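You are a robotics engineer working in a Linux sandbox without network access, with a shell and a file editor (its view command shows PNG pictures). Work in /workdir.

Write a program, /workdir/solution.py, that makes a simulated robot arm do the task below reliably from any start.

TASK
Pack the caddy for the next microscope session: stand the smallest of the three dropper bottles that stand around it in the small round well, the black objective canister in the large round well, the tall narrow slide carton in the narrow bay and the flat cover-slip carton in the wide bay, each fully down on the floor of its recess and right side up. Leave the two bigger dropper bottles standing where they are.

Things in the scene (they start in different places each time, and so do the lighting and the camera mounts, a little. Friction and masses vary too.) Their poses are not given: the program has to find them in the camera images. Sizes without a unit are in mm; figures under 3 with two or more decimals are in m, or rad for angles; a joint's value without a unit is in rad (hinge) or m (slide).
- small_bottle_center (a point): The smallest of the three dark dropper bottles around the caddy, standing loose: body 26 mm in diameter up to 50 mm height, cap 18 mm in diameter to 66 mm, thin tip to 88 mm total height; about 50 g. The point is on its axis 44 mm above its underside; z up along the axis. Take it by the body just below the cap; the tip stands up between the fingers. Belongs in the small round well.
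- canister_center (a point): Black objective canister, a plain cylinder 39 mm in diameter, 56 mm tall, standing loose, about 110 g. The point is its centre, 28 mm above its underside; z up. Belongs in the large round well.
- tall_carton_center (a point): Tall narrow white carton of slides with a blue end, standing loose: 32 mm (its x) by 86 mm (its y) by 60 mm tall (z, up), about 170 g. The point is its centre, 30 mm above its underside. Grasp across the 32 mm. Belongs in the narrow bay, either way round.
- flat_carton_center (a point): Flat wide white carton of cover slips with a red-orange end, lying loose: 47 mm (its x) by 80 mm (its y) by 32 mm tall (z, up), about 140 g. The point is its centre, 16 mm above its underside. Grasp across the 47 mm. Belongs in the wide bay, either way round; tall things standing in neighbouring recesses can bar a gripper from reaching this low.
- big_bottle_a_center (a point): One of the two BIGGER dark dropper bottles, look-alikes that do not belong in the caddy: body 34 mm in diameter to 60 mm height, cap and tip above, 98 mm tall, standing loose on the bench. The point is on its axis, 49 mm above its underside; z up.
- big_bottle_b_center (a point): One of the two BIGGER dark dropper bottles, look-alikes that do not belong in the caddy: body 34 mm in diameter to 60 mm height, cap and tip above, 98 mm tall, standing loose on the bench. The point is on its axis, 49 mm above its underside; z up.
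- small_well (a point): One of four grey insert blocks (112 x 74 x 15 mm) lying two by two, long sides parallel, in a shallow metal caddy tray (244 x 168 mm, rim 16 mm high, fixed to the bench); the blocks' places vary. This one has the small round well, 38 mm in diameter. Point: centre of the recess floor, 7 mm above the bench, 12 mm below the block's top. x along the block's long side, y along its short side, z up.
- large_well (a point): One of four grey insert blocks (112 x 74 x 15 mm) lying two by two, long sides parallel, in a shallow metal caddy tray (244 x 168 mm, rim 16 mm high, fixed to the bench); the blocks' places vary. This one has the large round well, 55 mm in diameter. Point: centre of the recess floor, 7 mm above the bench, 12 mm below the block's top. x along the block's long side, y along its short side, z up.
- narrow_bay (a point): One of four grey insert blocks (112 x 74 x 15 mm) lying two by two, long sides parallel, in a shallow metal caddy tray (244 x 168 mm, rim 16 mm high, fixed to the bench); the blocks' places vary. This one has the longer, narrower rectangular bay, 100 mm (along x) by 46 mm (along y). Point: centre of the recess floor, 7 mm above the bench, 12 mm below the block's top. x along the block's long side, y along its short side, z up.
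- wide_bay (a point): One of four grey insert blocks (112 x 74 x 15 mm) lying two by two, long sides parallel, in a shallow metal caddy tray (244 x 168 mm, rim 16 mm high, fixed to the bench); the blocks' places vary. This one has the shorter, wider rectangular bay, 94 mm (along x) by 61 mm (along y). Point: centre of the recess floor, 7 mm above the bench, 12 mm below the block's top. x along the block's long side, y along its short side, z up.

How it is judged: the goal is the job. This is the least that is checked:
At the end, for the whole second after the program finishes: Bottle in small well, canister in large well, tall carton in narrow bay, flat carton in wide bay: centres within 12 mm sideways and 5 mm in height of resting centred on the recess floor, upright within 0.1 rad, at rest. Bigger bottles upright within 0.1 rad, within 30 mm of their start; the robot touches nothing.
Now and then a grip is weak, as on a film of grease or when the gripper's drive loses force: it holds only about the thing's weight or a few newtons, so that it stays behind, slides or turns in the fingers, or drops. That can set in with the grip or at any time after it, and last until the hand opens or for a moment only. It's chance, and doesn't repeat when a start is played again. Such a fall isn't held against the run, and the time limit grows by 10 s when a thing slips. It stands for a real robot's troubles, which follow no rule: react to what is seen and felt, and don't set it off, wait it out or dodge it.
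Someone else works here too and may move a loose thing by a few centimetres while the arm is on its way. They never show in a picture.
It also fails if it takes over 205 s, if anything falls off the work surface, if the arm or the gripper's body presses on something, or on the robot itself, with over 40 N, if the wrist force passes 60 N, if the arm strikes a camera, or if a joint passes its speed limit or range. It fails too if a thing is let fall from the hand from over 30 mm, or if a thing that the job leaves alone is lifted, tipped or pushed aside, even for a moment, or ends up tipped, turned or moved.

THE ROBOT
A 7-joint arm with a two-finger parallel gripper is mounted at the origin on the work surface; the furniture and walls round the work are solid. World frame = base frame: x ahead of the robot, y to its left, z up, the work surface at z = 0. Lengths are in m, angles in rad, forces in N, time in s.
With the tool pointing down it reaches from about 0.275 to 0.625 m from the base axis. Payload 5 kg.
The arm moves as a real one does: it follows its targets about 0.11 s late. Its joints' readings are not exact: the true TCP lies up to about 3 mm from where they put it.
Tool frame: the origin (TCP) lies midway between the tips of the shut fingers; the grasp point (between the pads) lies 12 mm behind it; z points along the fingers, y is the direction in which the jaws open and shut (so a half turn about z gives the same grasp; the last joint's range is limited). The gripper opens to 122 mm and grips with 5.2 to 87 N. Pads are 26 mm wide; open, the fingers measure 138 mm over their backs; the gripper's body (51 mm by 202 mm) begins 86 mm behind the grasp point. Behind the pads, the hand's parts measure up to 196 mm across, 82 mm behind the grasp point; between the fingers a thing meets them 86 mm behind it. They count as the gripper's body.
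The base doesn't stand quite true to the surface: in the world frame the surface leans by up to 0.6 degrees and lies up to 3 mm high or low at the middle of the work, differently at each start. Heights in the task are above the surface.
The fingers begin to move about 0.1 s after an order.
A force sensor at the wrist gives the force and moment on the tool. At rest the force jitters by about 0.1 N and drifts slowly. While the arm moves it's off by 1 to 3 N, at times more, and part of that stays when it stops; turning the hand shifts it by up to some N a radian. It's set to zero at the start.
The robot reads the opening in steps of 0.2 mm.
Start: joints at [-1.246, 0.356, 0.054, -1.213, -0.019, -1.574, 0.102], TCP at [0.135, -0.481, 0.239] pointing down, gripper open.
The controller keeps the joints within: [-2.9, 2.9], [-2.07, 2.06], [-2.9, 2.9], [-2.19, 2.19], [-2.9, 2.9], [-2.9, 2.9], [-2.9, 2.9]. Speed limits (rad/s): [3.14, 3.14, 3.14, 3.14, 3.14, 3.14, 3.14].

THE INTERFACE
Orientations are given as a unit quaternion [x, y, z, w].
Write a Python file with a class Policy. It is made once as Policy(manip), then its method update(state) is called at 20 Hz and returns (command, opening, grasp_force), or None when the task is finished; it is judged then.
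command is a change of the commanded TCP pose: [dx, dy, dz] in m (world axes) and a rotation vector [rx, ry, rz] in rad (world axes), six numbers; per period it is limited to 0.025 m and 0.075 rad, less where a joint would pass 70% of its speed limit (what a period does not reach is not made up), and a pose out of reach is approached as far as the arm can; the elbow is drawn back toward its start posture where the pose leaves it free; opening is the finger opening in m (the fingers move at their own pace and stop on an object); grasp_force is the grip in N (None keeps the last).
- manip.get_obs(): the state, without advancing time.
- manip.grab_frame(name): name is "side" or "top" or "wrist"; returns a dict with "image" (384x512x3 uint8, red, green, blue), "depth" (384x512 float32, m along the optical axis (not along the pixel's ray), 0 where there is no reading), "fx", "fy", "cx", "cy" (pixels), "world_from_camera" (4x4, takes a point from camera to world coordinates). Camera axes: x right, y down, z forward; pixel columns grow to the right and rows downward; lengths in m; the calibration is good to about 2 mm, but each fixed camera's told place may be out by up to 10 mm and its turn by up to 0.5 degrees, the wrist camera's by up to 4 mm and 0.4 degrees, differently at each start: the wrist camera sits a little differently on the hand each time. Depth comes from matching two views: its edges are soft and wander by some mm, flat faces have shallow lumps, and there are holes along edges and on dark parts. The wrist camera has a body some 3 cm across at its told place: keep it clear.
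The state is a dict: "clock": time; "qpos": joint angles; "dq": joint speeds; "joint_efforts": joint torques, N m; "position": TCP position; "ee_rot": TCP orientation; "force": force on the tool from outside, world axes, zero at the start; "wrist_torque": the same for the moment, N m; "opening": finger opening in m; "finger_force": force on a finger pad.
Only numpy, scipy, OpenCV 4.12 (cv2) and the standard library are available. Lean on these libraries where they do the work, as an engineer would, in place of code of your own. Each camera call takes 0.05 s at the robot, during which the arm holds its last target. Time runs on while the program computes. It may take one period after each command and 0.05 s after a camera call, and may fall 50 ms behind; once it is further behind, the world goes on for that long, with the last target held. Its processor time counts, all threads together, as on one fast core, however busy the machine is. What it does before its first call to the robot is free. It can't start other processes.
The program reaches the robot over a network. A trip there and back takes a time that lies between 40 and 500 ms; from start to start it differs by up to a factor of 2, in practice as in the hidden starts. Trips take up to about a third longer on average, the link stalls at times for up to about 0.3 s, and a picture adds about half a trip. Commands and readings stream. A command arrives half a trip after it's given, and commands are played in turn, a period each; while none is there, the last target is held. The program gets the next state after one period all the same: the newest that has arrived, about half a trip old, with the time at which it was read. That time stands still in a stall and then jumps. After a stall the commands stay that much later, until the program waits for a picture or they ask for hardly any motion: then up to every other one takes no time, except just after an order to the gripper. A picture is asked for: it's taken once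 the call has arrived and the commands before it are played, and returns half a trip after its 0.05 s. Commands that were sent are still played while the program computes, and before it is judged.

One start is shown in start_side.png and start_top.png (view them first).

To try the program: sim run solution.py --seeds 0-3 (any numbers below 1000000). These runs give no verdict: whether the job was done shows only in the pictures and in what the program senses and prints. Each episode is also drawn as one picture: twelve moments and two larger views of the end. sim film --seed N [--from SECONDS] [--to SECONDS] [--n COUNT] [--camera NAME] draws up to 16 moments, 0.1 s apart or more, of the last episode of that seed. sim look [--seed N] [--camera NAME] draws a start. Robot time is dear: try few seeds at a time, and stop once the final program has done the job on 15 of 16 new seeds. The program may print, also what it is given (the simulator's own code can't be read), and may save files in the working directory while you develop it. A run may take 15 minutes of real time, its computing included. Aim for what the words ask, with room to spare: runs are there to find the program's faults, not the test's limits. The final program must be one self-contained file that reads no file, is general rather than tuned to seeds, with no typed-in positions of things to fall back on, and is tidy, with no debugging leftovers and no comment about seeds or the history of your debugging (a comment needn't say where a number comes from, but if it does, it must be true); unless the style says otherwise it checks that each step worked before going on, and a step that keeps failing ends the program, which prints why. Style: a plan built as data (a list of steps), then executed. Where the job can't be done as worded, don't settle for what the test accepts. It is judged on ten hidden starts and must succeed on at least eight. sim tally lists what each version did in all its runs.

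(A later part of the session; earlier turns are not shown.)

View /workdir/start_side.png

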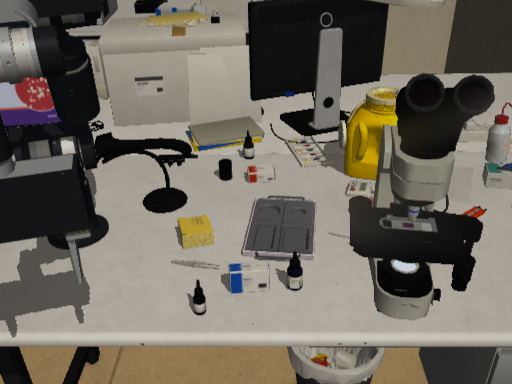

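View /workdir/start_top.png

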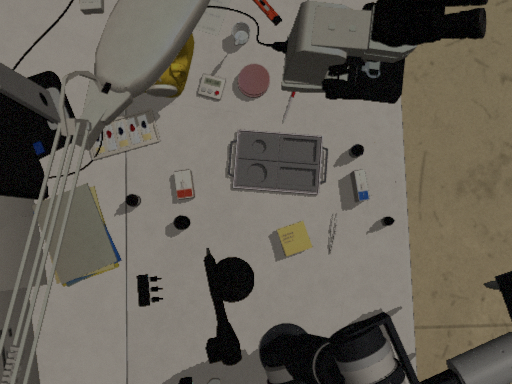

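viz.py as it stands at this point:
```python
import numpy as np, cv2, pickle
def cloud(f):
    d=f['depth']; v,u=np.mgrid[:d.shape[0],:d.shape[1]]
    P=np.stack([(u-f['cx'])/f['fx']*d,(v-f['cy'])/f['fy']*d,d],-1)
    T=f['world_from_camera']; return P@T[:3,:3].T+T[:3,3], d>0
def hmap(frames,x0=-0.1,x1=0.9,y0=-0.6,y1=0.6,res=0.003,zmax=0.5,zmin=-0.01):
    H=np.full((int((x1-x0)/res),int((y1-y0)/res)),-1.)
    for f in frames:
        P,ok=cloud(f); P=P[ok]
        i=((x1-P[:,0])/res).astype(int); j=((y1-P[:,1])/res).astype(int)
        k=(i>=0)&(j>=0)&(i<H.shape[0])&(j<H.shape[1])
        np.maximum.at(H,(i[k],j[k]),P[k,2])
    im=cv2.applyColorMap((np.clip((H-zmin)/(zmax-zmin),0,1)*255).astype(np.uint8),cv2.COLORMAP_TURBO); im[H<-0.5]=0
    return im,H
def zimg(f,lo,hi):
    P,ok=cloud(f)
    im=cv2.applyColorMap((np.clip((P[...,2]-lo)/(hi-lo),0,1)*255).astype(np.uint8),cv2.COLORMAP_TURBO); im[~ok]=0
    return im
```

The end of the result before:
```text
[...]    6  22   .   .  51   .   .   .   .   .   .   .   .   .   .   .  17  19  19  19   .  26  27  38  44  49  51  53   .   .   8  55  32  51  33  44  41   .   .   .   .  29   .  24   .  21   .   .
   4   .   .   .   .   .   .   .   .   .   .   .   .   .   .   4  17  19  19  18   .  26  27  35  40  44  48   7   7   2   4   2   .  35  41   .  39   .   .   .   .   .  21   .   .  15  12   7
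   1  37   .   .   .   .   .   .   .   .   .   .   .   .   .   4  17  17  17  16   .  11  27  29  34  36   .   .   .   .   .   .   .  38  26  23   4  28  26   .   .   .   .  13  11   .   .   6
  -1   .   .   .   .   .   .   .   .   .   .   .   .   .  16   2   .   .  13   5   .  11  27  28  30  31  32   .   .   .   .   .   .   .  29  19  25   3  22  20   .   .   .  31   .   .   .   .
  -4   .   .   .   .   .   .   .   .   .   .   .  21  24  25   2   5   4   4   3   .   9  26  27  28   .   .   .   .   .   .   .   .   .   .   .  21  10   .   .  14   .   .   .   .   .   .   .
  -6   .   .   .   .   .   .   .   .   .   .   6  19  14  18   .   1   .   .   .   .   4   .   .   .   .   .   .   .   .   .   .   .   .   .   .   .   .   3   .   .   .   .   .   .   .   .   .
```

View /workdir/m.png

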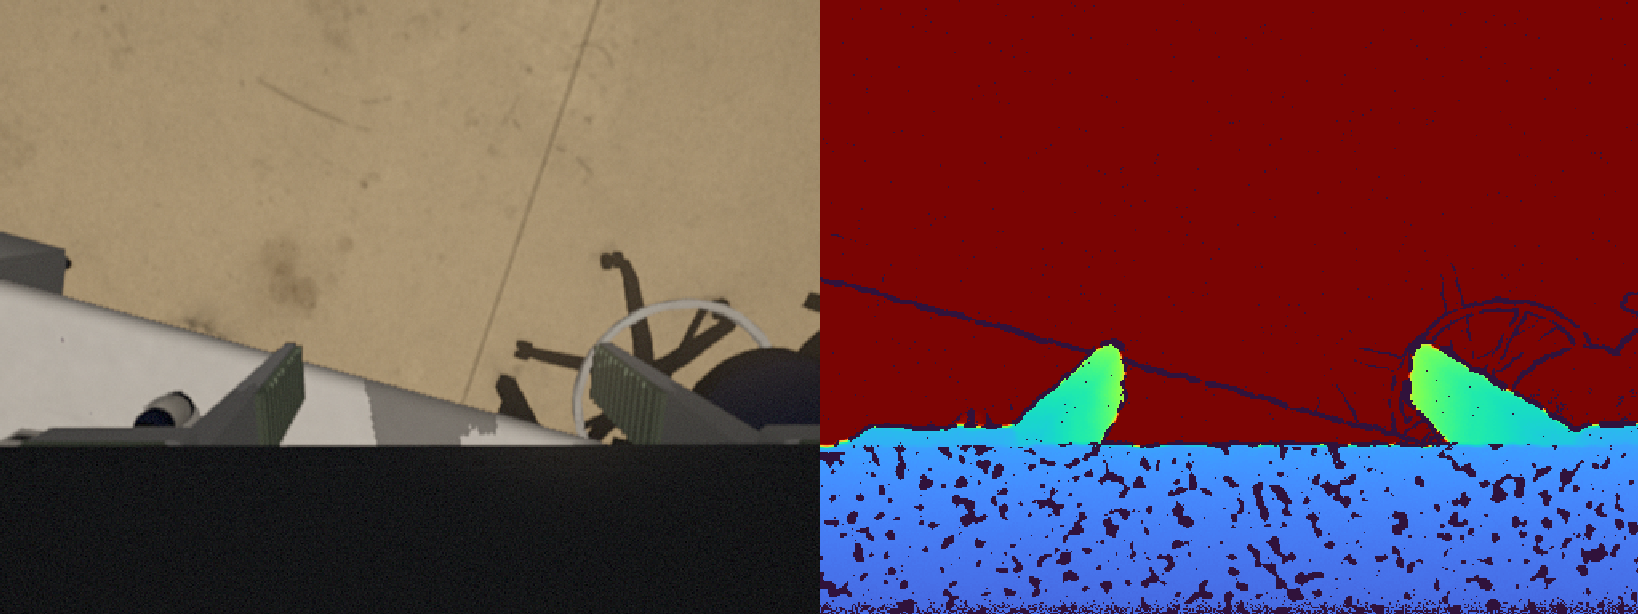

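```bash
cd /workdir; cat > probe1.py <<'E'
import numpy as np, pickle, os
from scipy.spatial.transform import Rotation as R
def down(yaw): return R.from_euler('z',yaw)*R.from_euler('x',np.pi)
class Policy:
    def __init__(s, m):
        s.m=m; s.g=None; s.log=[]; s.fr=[]; s.op=0.122
    def update(s, st):
        s.st=st
        if s.g is None:
            s.p=st['position'].copy(); s.r=R.from_quat(st['ee_rot']); s.g=s.run()
        c=next(s.g,None)
        s.log.append((st,s.p.copy(),s.r.as_quat(),s.op))
        if c is None:
            pickle.dump((s.fr,s.log),open(f'data/p1_{len(os.listdir("data"))}.pkl','wb')); return None
        return c,s.op,20
    def move(s,p,yaw):
        p0,r0=s.p.copy(),s.r; dp=np.array(p)-p0; dr=(down(yaw)*r0.inv()).as_rotvec()
        n=int(max(np.linalg.norm(dp)/0.3,np.linalg.norm(dr)/1.2,0.3)*1.5/0.05)+1
        last=0
        for i in range(1,n+1):
            t=i/n; a=t*t*(3-2*t); s.p=p0+a*dp; s.r=R.from_rotvec(a*dr)*r0
            yield np.r_[dp,dr]*(a-last); last=a
    def snap(s,name='wrist',n=8):
        for _ in range(n): yield np.zeros(6)
        f=s.m.grab_frame(name); yield np.zeros(6)
        f['st']=s.st; f['name']=name; s.fr.append(f)
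        print(name,round(s.st['clock'],2),np.round(s.st['position']-s.p,4),np.round((R.from_quat(s.st['ee_rot'])*s.r.inv()).as_rotvec(),4),np.round(s.st['force'],2),np.round(s.st['qpos'],2))
    def run(s):
        for n in ('top','side','wrist'): yield from s.snap(n,0)
        yield from s.move((0.36,-0.22,0.16),0); yield from s.snap()
        yield from s.move((0.42,-0.2,0.11),0); yield from s.snap()
        yield from s.move((0.46,0.05,0.11),0); yield from s.snap()
        yield from s.move((0.47,0.05,0.05),0); yield from s.snap()
        yield from s.move((0.52,0.0,0.08),np.pi/2); yield from s.snap()
        yield from s.move((0.46,0.05,0.12),0)
        yield from s.move((0.38,0.26,0.12),0); yield from s.snap()
        s.op=0.05; yield from s.snap(n=20); yield from s.snap('side',0); yield from s.snap('top',0)
E
sim run probe1.py --seeds 1-3; ls data
```

```text
seed 1: ran (20.04 s)
  peaks (forces smoothed over 0.04 s; joint_speed as a share of its limit): {'wrist_N': 3.31, 'joint_speed': 0.4}
  printed:
    top 0.35 [ 0.0001 -0.0001  0.0001] [-0.0003 -0.0001  0.0001] [0.22 0.43 0.62] [-1.25  0.36  0.06 -1.22 -0.01 -1.57  0.1 ]
    side 0.8 [ 0.     -0.0001  0.0002] [-0.0005 -0.0001  0.    ] [0.19 0.25 0.81] [-1.25  0.36  0.06 -1.22 -0.01 -1.57  0.1 ]
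    wrist 1.32 [ 0.0001 -0.0001  0.0002] [-0.0004 -0.0002  0.0001] [0.15 0.54 1.03] [-1.25  0.36  0.06 -1.22 -0.01 -1.57  0.1 ]
    wrist 4.03 [-0.0006 -0.0027  0.0053] [-0.0061 -0.0099  0.0045] [0.3  1.82 0.53] [-0.64  0.14  0.22 -1.69 -0.03 -1.3  -0.42]
    wrist 5.41 [-0.0003 -0.0026  0.0056] [-0.0061 -0.0104  0.0043] [0.64 1.55 0.99] [-0.5   0.29  0.18 -1.65 -0.06 -1.2  -0.31]
    wrist 7.62 [ 0.0003 -0.0027  0.0055] [-0.0061 -0.0122  0.0039] [0.21 1.5  0.74] [ 0.04  0.28  0.2  -1.66 -0.07 -1.2   0.26]
    wrist 8.95 [-0.0006 -0.0028  0.0051] [-0.0064 -0.0106  0.0045] [0.41 1.58 0.88] [ 0.1   0.38  0.13 -1.7  -0.06 -1.05  0.25]
    wrist 11.87 [ 0.0003 -0.0025  0.0054] [ 0.0119 -0.0056  0.0047] [-0.79  1.73  0.5 ] [-0.09  0.45  0.23 -1.51 -0.09 -1.19 -1.43]
    wrist 15.97 [ 0.0004 -0.0025  0.0055] [-0.006  -0.0127  0.0044] [0.12 1.37 0.52] [ 0.68  0.3   0.03 -1.61 -0.02 -1.23  0.71]
    wrist 17.48 [ 0.0001 -0.0024  0.0055] [-0.0055 -0.0118  0.0041] [-0.01  1.35  0.87] [ 0.69  0.3   0.01 -1.61 -0.02 -1.23  0.7 ]
    side 17.97 [ 0.0001 -0.0026  0.0055] [-0.0057 -0.0119  0.0041] [0.28 1.55 0.94] [ 0.69  0.3   0.01 -1.61 -0.02 -1.23  0.7 ]
    top 18.45 [ 0.0002 -0.0024  0.0054] [-0.0055 -0.0117  0.0037] [0.13 1.18 0.96] [ 0.7   0.3   0.01 -1.61 -0.01 -1.23  0.7 ]
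seed 2: ran (20.41 s)
  peaks (forces smoothed over 0.04 s; joint_speed as a share of its limit): {'wrist_N': 3.57, 'joint_speed': 0.4}; upsets: ['small_bottle was moved 19 mm at 4.8 s']
  printed:
    top 0.36 [ 0.     -0.0001  0.0002] [-0.0004 -0.0001  0.    ] [ 0.04 -0.53  0.39] [-1.24  0.36  0.06 -1.22 -0.02 -1.57  0.1 ]
    side 0.88 [-0.0001 -0.0001  0.0002] [-0.0005  0.0004  0.0001] [ 0.41 -0.36  0.63] [-1.24  0.36  0.06 -1.22 -0.02 -1.57  0.1 ]
    wrist 1.4 [-0.0001 -0.0001  0.0002] [-0.0005  0.0004  0.0001] [ 0.3  -0.36  0.9 ] [-1.24  0.36  0.06 -1.22 -0.02 -1.57  0.1 ]
    wrist 4.08 [-0.0021 -0.0031  0.005 ] [-0.0007 -0.0105 -0.0018] [ 0.49 -0.03  0.74] [-0.65  0.14  0.22 -1.69 -0.03 -1.3  -0.42]
    wrist 5.45 [-0.0007 -0.0035  0.0053] [-0.0019 -0.0141 -0.0017] [-0.31  0.15  0.86] [-0.51  0.29  0.19 -1.65 -0.05 -1.19 -0.31]
    wrist 7.69 [-0.0012 -0.0034  0.0052] [-0.0013 -0.0128 -0.0024] [-0.27  0.21  0.47] [ 0.04  0.28  0.2  -1.67 -0.06 -1.19  0.26]
    wrist 9.08 [-0.002  -0.0034  0.0048] [-0.0015 -0.0113 -0.0017] [0.32 0.21 0.5 ] [ 0.1   0.38  0.13 -1.71 -0.06 -1.04  0.24]
    wrist 12.11 [-0.0012 -0.0031  0.0052] [ 0.0127 -0.0006 -0.0013] [-0.22  0.06  0.57] [-0.09  0.45  0.23 -1.5  -0.09 -1.19 -1.42]
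    wrist 16.2 [-0.0011 -0.0031  0.0052] [-0.0011 -0.0135 -0.0018] [-0.03  0.18  0.92] [ 0.67  0.29  0.03 -1.62 -0.02 -1.22  0.71]
    wrist 17.82 [-0.0013 -0.0032  0.0052] [-0.0006 -0.0126 -0.0022] [ 0.11 -0.08  0.39] [ 0.69  0.29  0.01 -1.62 -0.01 -1.22  0.71]
    side 18.31 [-0.0013 -0.0033  0.0052] [-0.0008 -0.0128 -0.0021] [0.16 0.26 0.82] [ 0.69  0.29  0.01 -1.62 -0.01 -1.22  0.71]
    top 18.82 [-0.0012 -0.0032  0.0052] [-0.0006 -0.0125 -0.0026] [0.23 0.29 0.7 ] [ 0.69  0.29  0.01 -1.62 -0.01 -1.22  0.71]
seed 3: ran (19.91 s)
  peaks (forces smoothed over 0.04 s; joint_speed as a share of its limit): {'wrist_N': 3.06, 'joint_speed': 0.4}; upsets: ['small_bottle was moved 25 mm at 2.9 s']
  printed:
    top 0.34 [ 0.     -0.0001  0.0001] [-0.0002 -0.0001  0.0001] [-0.15 -0.08  0.18] [-1.24  0.36  0.06 -1.22 -0.01 -1.57  0.1 ]
    side 0.82 [ 0.0001 -0.0001  0.0002] [-0.0004 -0.0001  0.0001] [ 0.22 -0.33  0.05] [-1.24  0.36  0.06 -1.22 -0.01 -1.57  0.1 ]
    wrist 1.29 [ 0.     -0.0001  0.0002] [-0.0004 -0.0001  0.0001] [ 0.1  -0.5   0.03] [-1.24  0.36  0.06 -1.22 -0.01 -1.57  0.1 ]
    wrist 3.95 [-0.0058 -0.0035  0.0053] [-0.0067 -0.0082 -0.006 ] [-0.15  0.14  0.14] [-0.64  0.13  0.21 -1.7  -0.03 -1.3  -0.42]
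    wrist 5.31 [-0.0049 -0.0035  0.0056] [-0.0068 -0.0106 -0.0059] [ 0.03 -0.   -0.  ] [-0.51  0.28  0.18 -1.66 -0.06 -1.19 -0.3 ]
    wrist 7.58 [-0.0052 -0.0034  0.0055] [-0.006  -0.01   -0.0068] [-0.24 -0.52  0.08] [ 0.04  0.27  0.2  -1.68 -0.07 -1.19  0.27]
    wrist 8.93 [-0.006  -0.0035  0.005 ] [-0.0066 -0.0083 -0.006 ] [-0.29  0.    0.17] [ 0.1   0.37  0.13 -1.72 -0.06 -1.05  0.26]
    wrist 11.87 [-0.0052 -0.0032  0.0055] [ 0.0097 -0.0056 -0.0057] [-0.56 -0.66 -0.17] [-0.09  0.44  0.22 -1.52 -0.09 -1.18 -1.42]
    wrist 15.9 [-0.0049 -0.0035  0.0055] [-0.0061 -0.0105 -0.007 ] [-0.18 -0.42  0.38] [ 0.68  0.29  0.03 -1.63 -0.02 -1.22  0.73]
    wrist 17.43 [-0.0053 -0.0032  0.0055] [-0.0057 -0.0095 -0.0064] [-0.28 -0.24  0.3 ] [ 0.7   0.29  0.01 -1.62 -0.01 -1.23  0.72]
    side 17.88 [-0.0052 -0.0035  0.0055] [-0.0059 -0.0097 -0.0068] [-0.1  -0.06  0.15] [ 0.7   0.29  0.01 -1.62 -0.01 -1.23  0.72]
    top 18.34 [-0.0053 -0.0032  0.0054] [-0.0056 -0.0094 -0.0068] [ 0.38 -0.41  0.53] [ 0.7   0.29  0.01 -1.62 -0.01 -1.23  0.72]
seed 1 drawn, picture: /workdir/pics/film_4_1.png
seed 2 drawn, picture: /workdir/pics/film_4_2.png
seed 3 drawn, picture: /workdir/pics/film_4_3.png
3 run
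p0_0.pkl
p1_1.pkl
p1_2.pkl
p1_3.pkl
```

```bash
cd /workdir; python3 -c "
from viz import *
from scipy.spatial.transform import Rotation as R
np.set_printoptions(precision=4,suppress=True,linewidth=250)
for k in (1,2,3):
  fr,log=pickle.load(open(f'data/p1_{k}.pkl','rb'))
  for f in fr[2:10:3]:
    st=f['st'];T=np.eye(4);T[:3,:3]=R.from_quat(st['ee_rot']).as_matrix();T[:3,3]=st['position']
    X=np.linalg.inv(T)@f['world_from_camera'];print(k,X[:3,3],R.from_matrix(X[:3,:3]).as_rotvec(),f['fx'],f['cx'],f['cy'])
  rows=[np.hstack([f['image'][...,::-1] for f in fr[a:a+3]]) for a in (3,6)]
  rows+=[np.hstack([zimg(f,-0.01,0.07) for f in fr[a:a+3]]) for a in (3,6)]
  cv2.imwrite(f'm{k}.png',np.vstack([rows[0],rows[2],rows[1],rows[3]]))
for s,p,q,o in log[:50]: print(round(s['clock'],3),s['position'],p,s['force'])
"
```

View /workdir/m1.png

View /workdir/m2.png

View /workdir/pics/film_4_1.png

```text
1 [ 0.0678 -0.0177 -0.1806] [-0.1794 -0.1803  1.5633] 280.9446039283475 257.4748669600829 192.07549612671752
1 [ 0.0679 -0.0176 -0.1808] [-0.1801 -0.1783  1.5634] 280.9446039283475 257.4748669600829 192.07549612671752
1 [ 0.0669 -0.019  -0.1806] [-0.1789 -0.1814  1.5613] 280.9446039283475 257.4748669600829 192.07549612671752
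2 [ 0.0678 -0.0176 -0.1806] [-0.1794 -0.1802  1.5633] 280.9446039283475 257.4748669600829 192.07549612671752
2 [ 0.0678 -0.0177 -0.1807] [-0.1803 -0.1787  1.5629] 280.9446039283475 257.4748669600829 192.07549612671752
2 [ 0.0672 -0.0185 -0.1806] [-0.1792 -0.1814  1.5624] 280.9446039283475 257.4748669600829 192.07549612671752
3 [ 0.0678 -0.0177 -0.1806] [-0.1794 -0.1803  1.5633] 280.9446039283475 257.4748669600829 192.07549612671752
3 [ 0.0678 -0.0177 -0.1807] [-0.1803 -0.1786  1.563 ] 280.9446039283475 257.4748669600829 192.07549612671752
3 [ 0.0671 -0.0186 -0.1806] [-0.1792 -0.1817  1.5625] 280.9446039283475 257.4748669600829 192.07549612671752
0.0 [ 0.1364 -0.4783  0.2333] [ 0.1364 -0.4783  0.2333] [0. 0. 0.]
0.358 [ 0.1364 -0.4784  0.2335] [ 0.1364 -0.4783  0.2333] [ 0.0354 -0.5253  0.3892]
0.875 [ 0.1363 -0.4784  0.2335] [ 0.1364 -0.4783  0.2333] [ 0.4095 -0.3601  0.6262]
1.4 [ 0.1363 -0.4784  0.2335] [ 0.1369 -0.4776  0.2331] [ 0.2975 -0.356   0.8964]
1.45 [ 0.1363 -0.4784  0.2335] [ 0.1385 -0.4758  0.2326] [ 0.2321 -0.4247  0.8638]
1.5 [ 0.1363 -0.4784  0.2335] [ 0.141  -0.4729  0.2318] [ 0.3624 -0.5084  0.8123]
1.55 [ 0.1363 -0.4784  0.2335] [ 0.1445 -0.4689  0.2307] [ 0.3391 -0.4215  0.8973]
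1.6 [ 0.1363 -0.4784  0.2335] [ 0.1488 -0.464   0.2293] [ 0.3021 -0.4496  0.9096]
1.65 [ 0.1363 -0.4784  0.2335] [ 0.1539 -0.4581  0.2276] [ 0.286  -0.505   0.9102]
1.7 [ 0.1363 -0.4784  0.2335] [ 0.1597 -0.4514  0.2257] [ 0.2204 -0.5023  0.9622]
1.75 [ 0.1363 -0.4784  0.2335] [ 0.1661 -0.444   0.2236] [ 0.2275 -0.4984  0.8138]
1.8 [ 0.1363 -0.4784  0.2335] [ 0.1732 -0.4358  0.2213] [ 0.055  -0.5826  0.8543]
1.833 [ 0.1364 -0.4784  0.2334] [ 0.1807 -0.4271  0.2188] [ 0.6284 -0.8225  0.6017]
1.9 [ 0.1366 -0.478   0.2331] [ 0.1888 -0.4178  0.2161] [ 0.4839 -2.1999  0.817 ]
1.925 [ 0.1365 -0.477   0.2331] [ 0.1972 -0.408   0.2134] [-0.436  -0.877   0.7979]
1.975 [ 0.1365 -0.4743  0.2331] [ 0.206  -0.3978  0.2105] [-1.3474 -0.4557  0.0497]
2.042 [ 0.1404 -0.4688  0.2325] [ 0.2151 -0.3874  0.2075] [-1.3234 -1.4928  1.1909]
2.1 [ 0.1472 -0.4621  0.2309] [ 0.2244 -0.3766  0.2045] [-0.1585 -0.5686  0.2259]
2.15 [ 0.1544 -0.4553  0.2291] [ 0.2339 -0.3657  0.2014] [-0.8031 -0.9498  0.5308]
2.2 [ 0.1626 -0.4476  0.227 ] [ 0.2434 -0.3547  0.1982] [-0.554   0.2866 -0.0119]
2.242 [ 0.1694 -0.4406  0.2251] [ 0.253  -0.3436  0.1951] [-0.4623  0.0851  0.9189]
2.3 [ 0.1786 -0.4305  0.2224] [ 0.2625 -0.3326  0.192 ] [ 0.7059 -0.7062  0.8351]
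2.35 [ 0.1865 -0.4213  0.2198] [ 0.272  -0.3217  0.1889] [0.0602 0.2017 0.8335]
2.4 [ 0.1946 -0.4118  0.2172] [ 0.2813 -0.3109  0.1858] [-1.37    0.0512  0.9949]
2.45 [ 0.2032 -0.4019  0.2144] [ 0.2904 -0.3004  0.1828] [-0.7063 -0.4722  0.4776]
2.5 [ 0.2121 -0.3916  0.2115] [ 0.2992 -0.2903  0.1799] [-0.2197 -0.7566  0.4999]
2.55 [ 0.2215 -0.381   0.2085] [ 0.3076 -0.2805  0.1772] [-1.1222 -0.5688  1.4352]
2.583 [ 0.2278 -0.3738  0.2065] [ 0.3157 -0.2712  0.1745] [-0.207   0.1697  0.8694]
2.633 [ 0.2373 -0.3629  0.2035] [ 0.3232 -0.2624  0.1721] [-0.0786 -1.2344  0.8358]
2.658 [ 0.2421 -0.3575  0.2019] [ 0.3303 -0.2543  0.1697] [-1.192   0.0162 -0.1185]
2.75 [ 0.2598 -0.3372  0.1963] [ 0.3367 -0.2469  0.1676] [-0.2326  0.9945 -0.551 ]
2.792 [ 0.268  -0.328   0.1937] [ 0.3425 -0.2402  0.1657] [-0.1727 -0.3252 -1.365 ]
2.842 [ 0.2778 -0.3167  0.1907] [ 0.3476 -0.2343  0.1641] [-0.1322 -0.1894 -0.6376]
2.9 [ 0.2894 -0.3036  0.1872] [ 0.3519 -0.2293  0.1627] [-1.0352  1.236   0.0297]
2.95 [ 0.2994 -0.2921  0.1843] [ 0.3554 -0.2254  0.1615] [-0.0152 -0.3457  0.7411]
3.0 [ 0.3081 -0.2819  0.1816] [ 0.3579 -0.2224  0.1607] [0.8465 0.0166 1.1726]
3.042 [ 0.3142 -0.2745  0.1794] [ 0.3595 -0.2206  0.1602] [ 0.3474 -0.9485  1.0747]
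3.092 [ 0.3218 -0.2655  0.1769] [ 0.36 -0.22  0.16] [0.2734 0.8178 0.5637]
3.133 [ 0.3277 -0.2585  0.175 ] [ 0.36 -0.22  0.16] [0.6621 0.2854 0.965 ]
3.175 [ 0.3332 -0.2521  0.1736] [ 0.36 -0.22  0.16] [ 0.6523 -0.5229  0.6263]
3.25 [ 0.3421 -0.2418  0.1718] [ 0.36 -0.22  0.16] [-0.2054  0.1543  0.4881]
3.3 [ 0.3472 -0.2359  0.1709] [ 0.36 -0.22  0.16] [ 0.3072 -0.3606  1.3675]
3.35 [ 0.3514 -0.2311  0.1697] [ 0.36 -0.22  0.16] [ 1.1802 -0.0416  1.0798]
3.4 [ 0.3546 -0.2274  0.1684] [ 0.36 -0.22  0.16] [0.5412 0.6508 0.6454]
3.45 [ 0.3571 -0.2246  0.1674] [ 0.36 -0.22  0.16] [-0.1134  0.7044  0.664 ]
3.492 [ 0.3588 -0.2224  0.1666] [ 0.36 -0.22  0.16] [-0.0069  0.3004  0.8728]
3.55 [ 0.3596 -0.2209  0.1656] [ 0.36 -0.22  0.16] [0.7021 0.5795 0.7771]
4.075 [ 0.3579 -0.2231  0.165 ] [ 0.3621 -0.2193  0.1583] [ 0.4853 -0.0274  0.7372]
4.125 [ 0.3581 -0.2231  0.165 ] [ 0.3676 -0.2175  0.1537] [ 0.0857 -0.0903  0.95  ]
4.175 [ 0.3583 -0.2231  0.1651] [ 0.3756 -0.2148  0.147 ] [-0.1102 -0.0608  0.9214]
```

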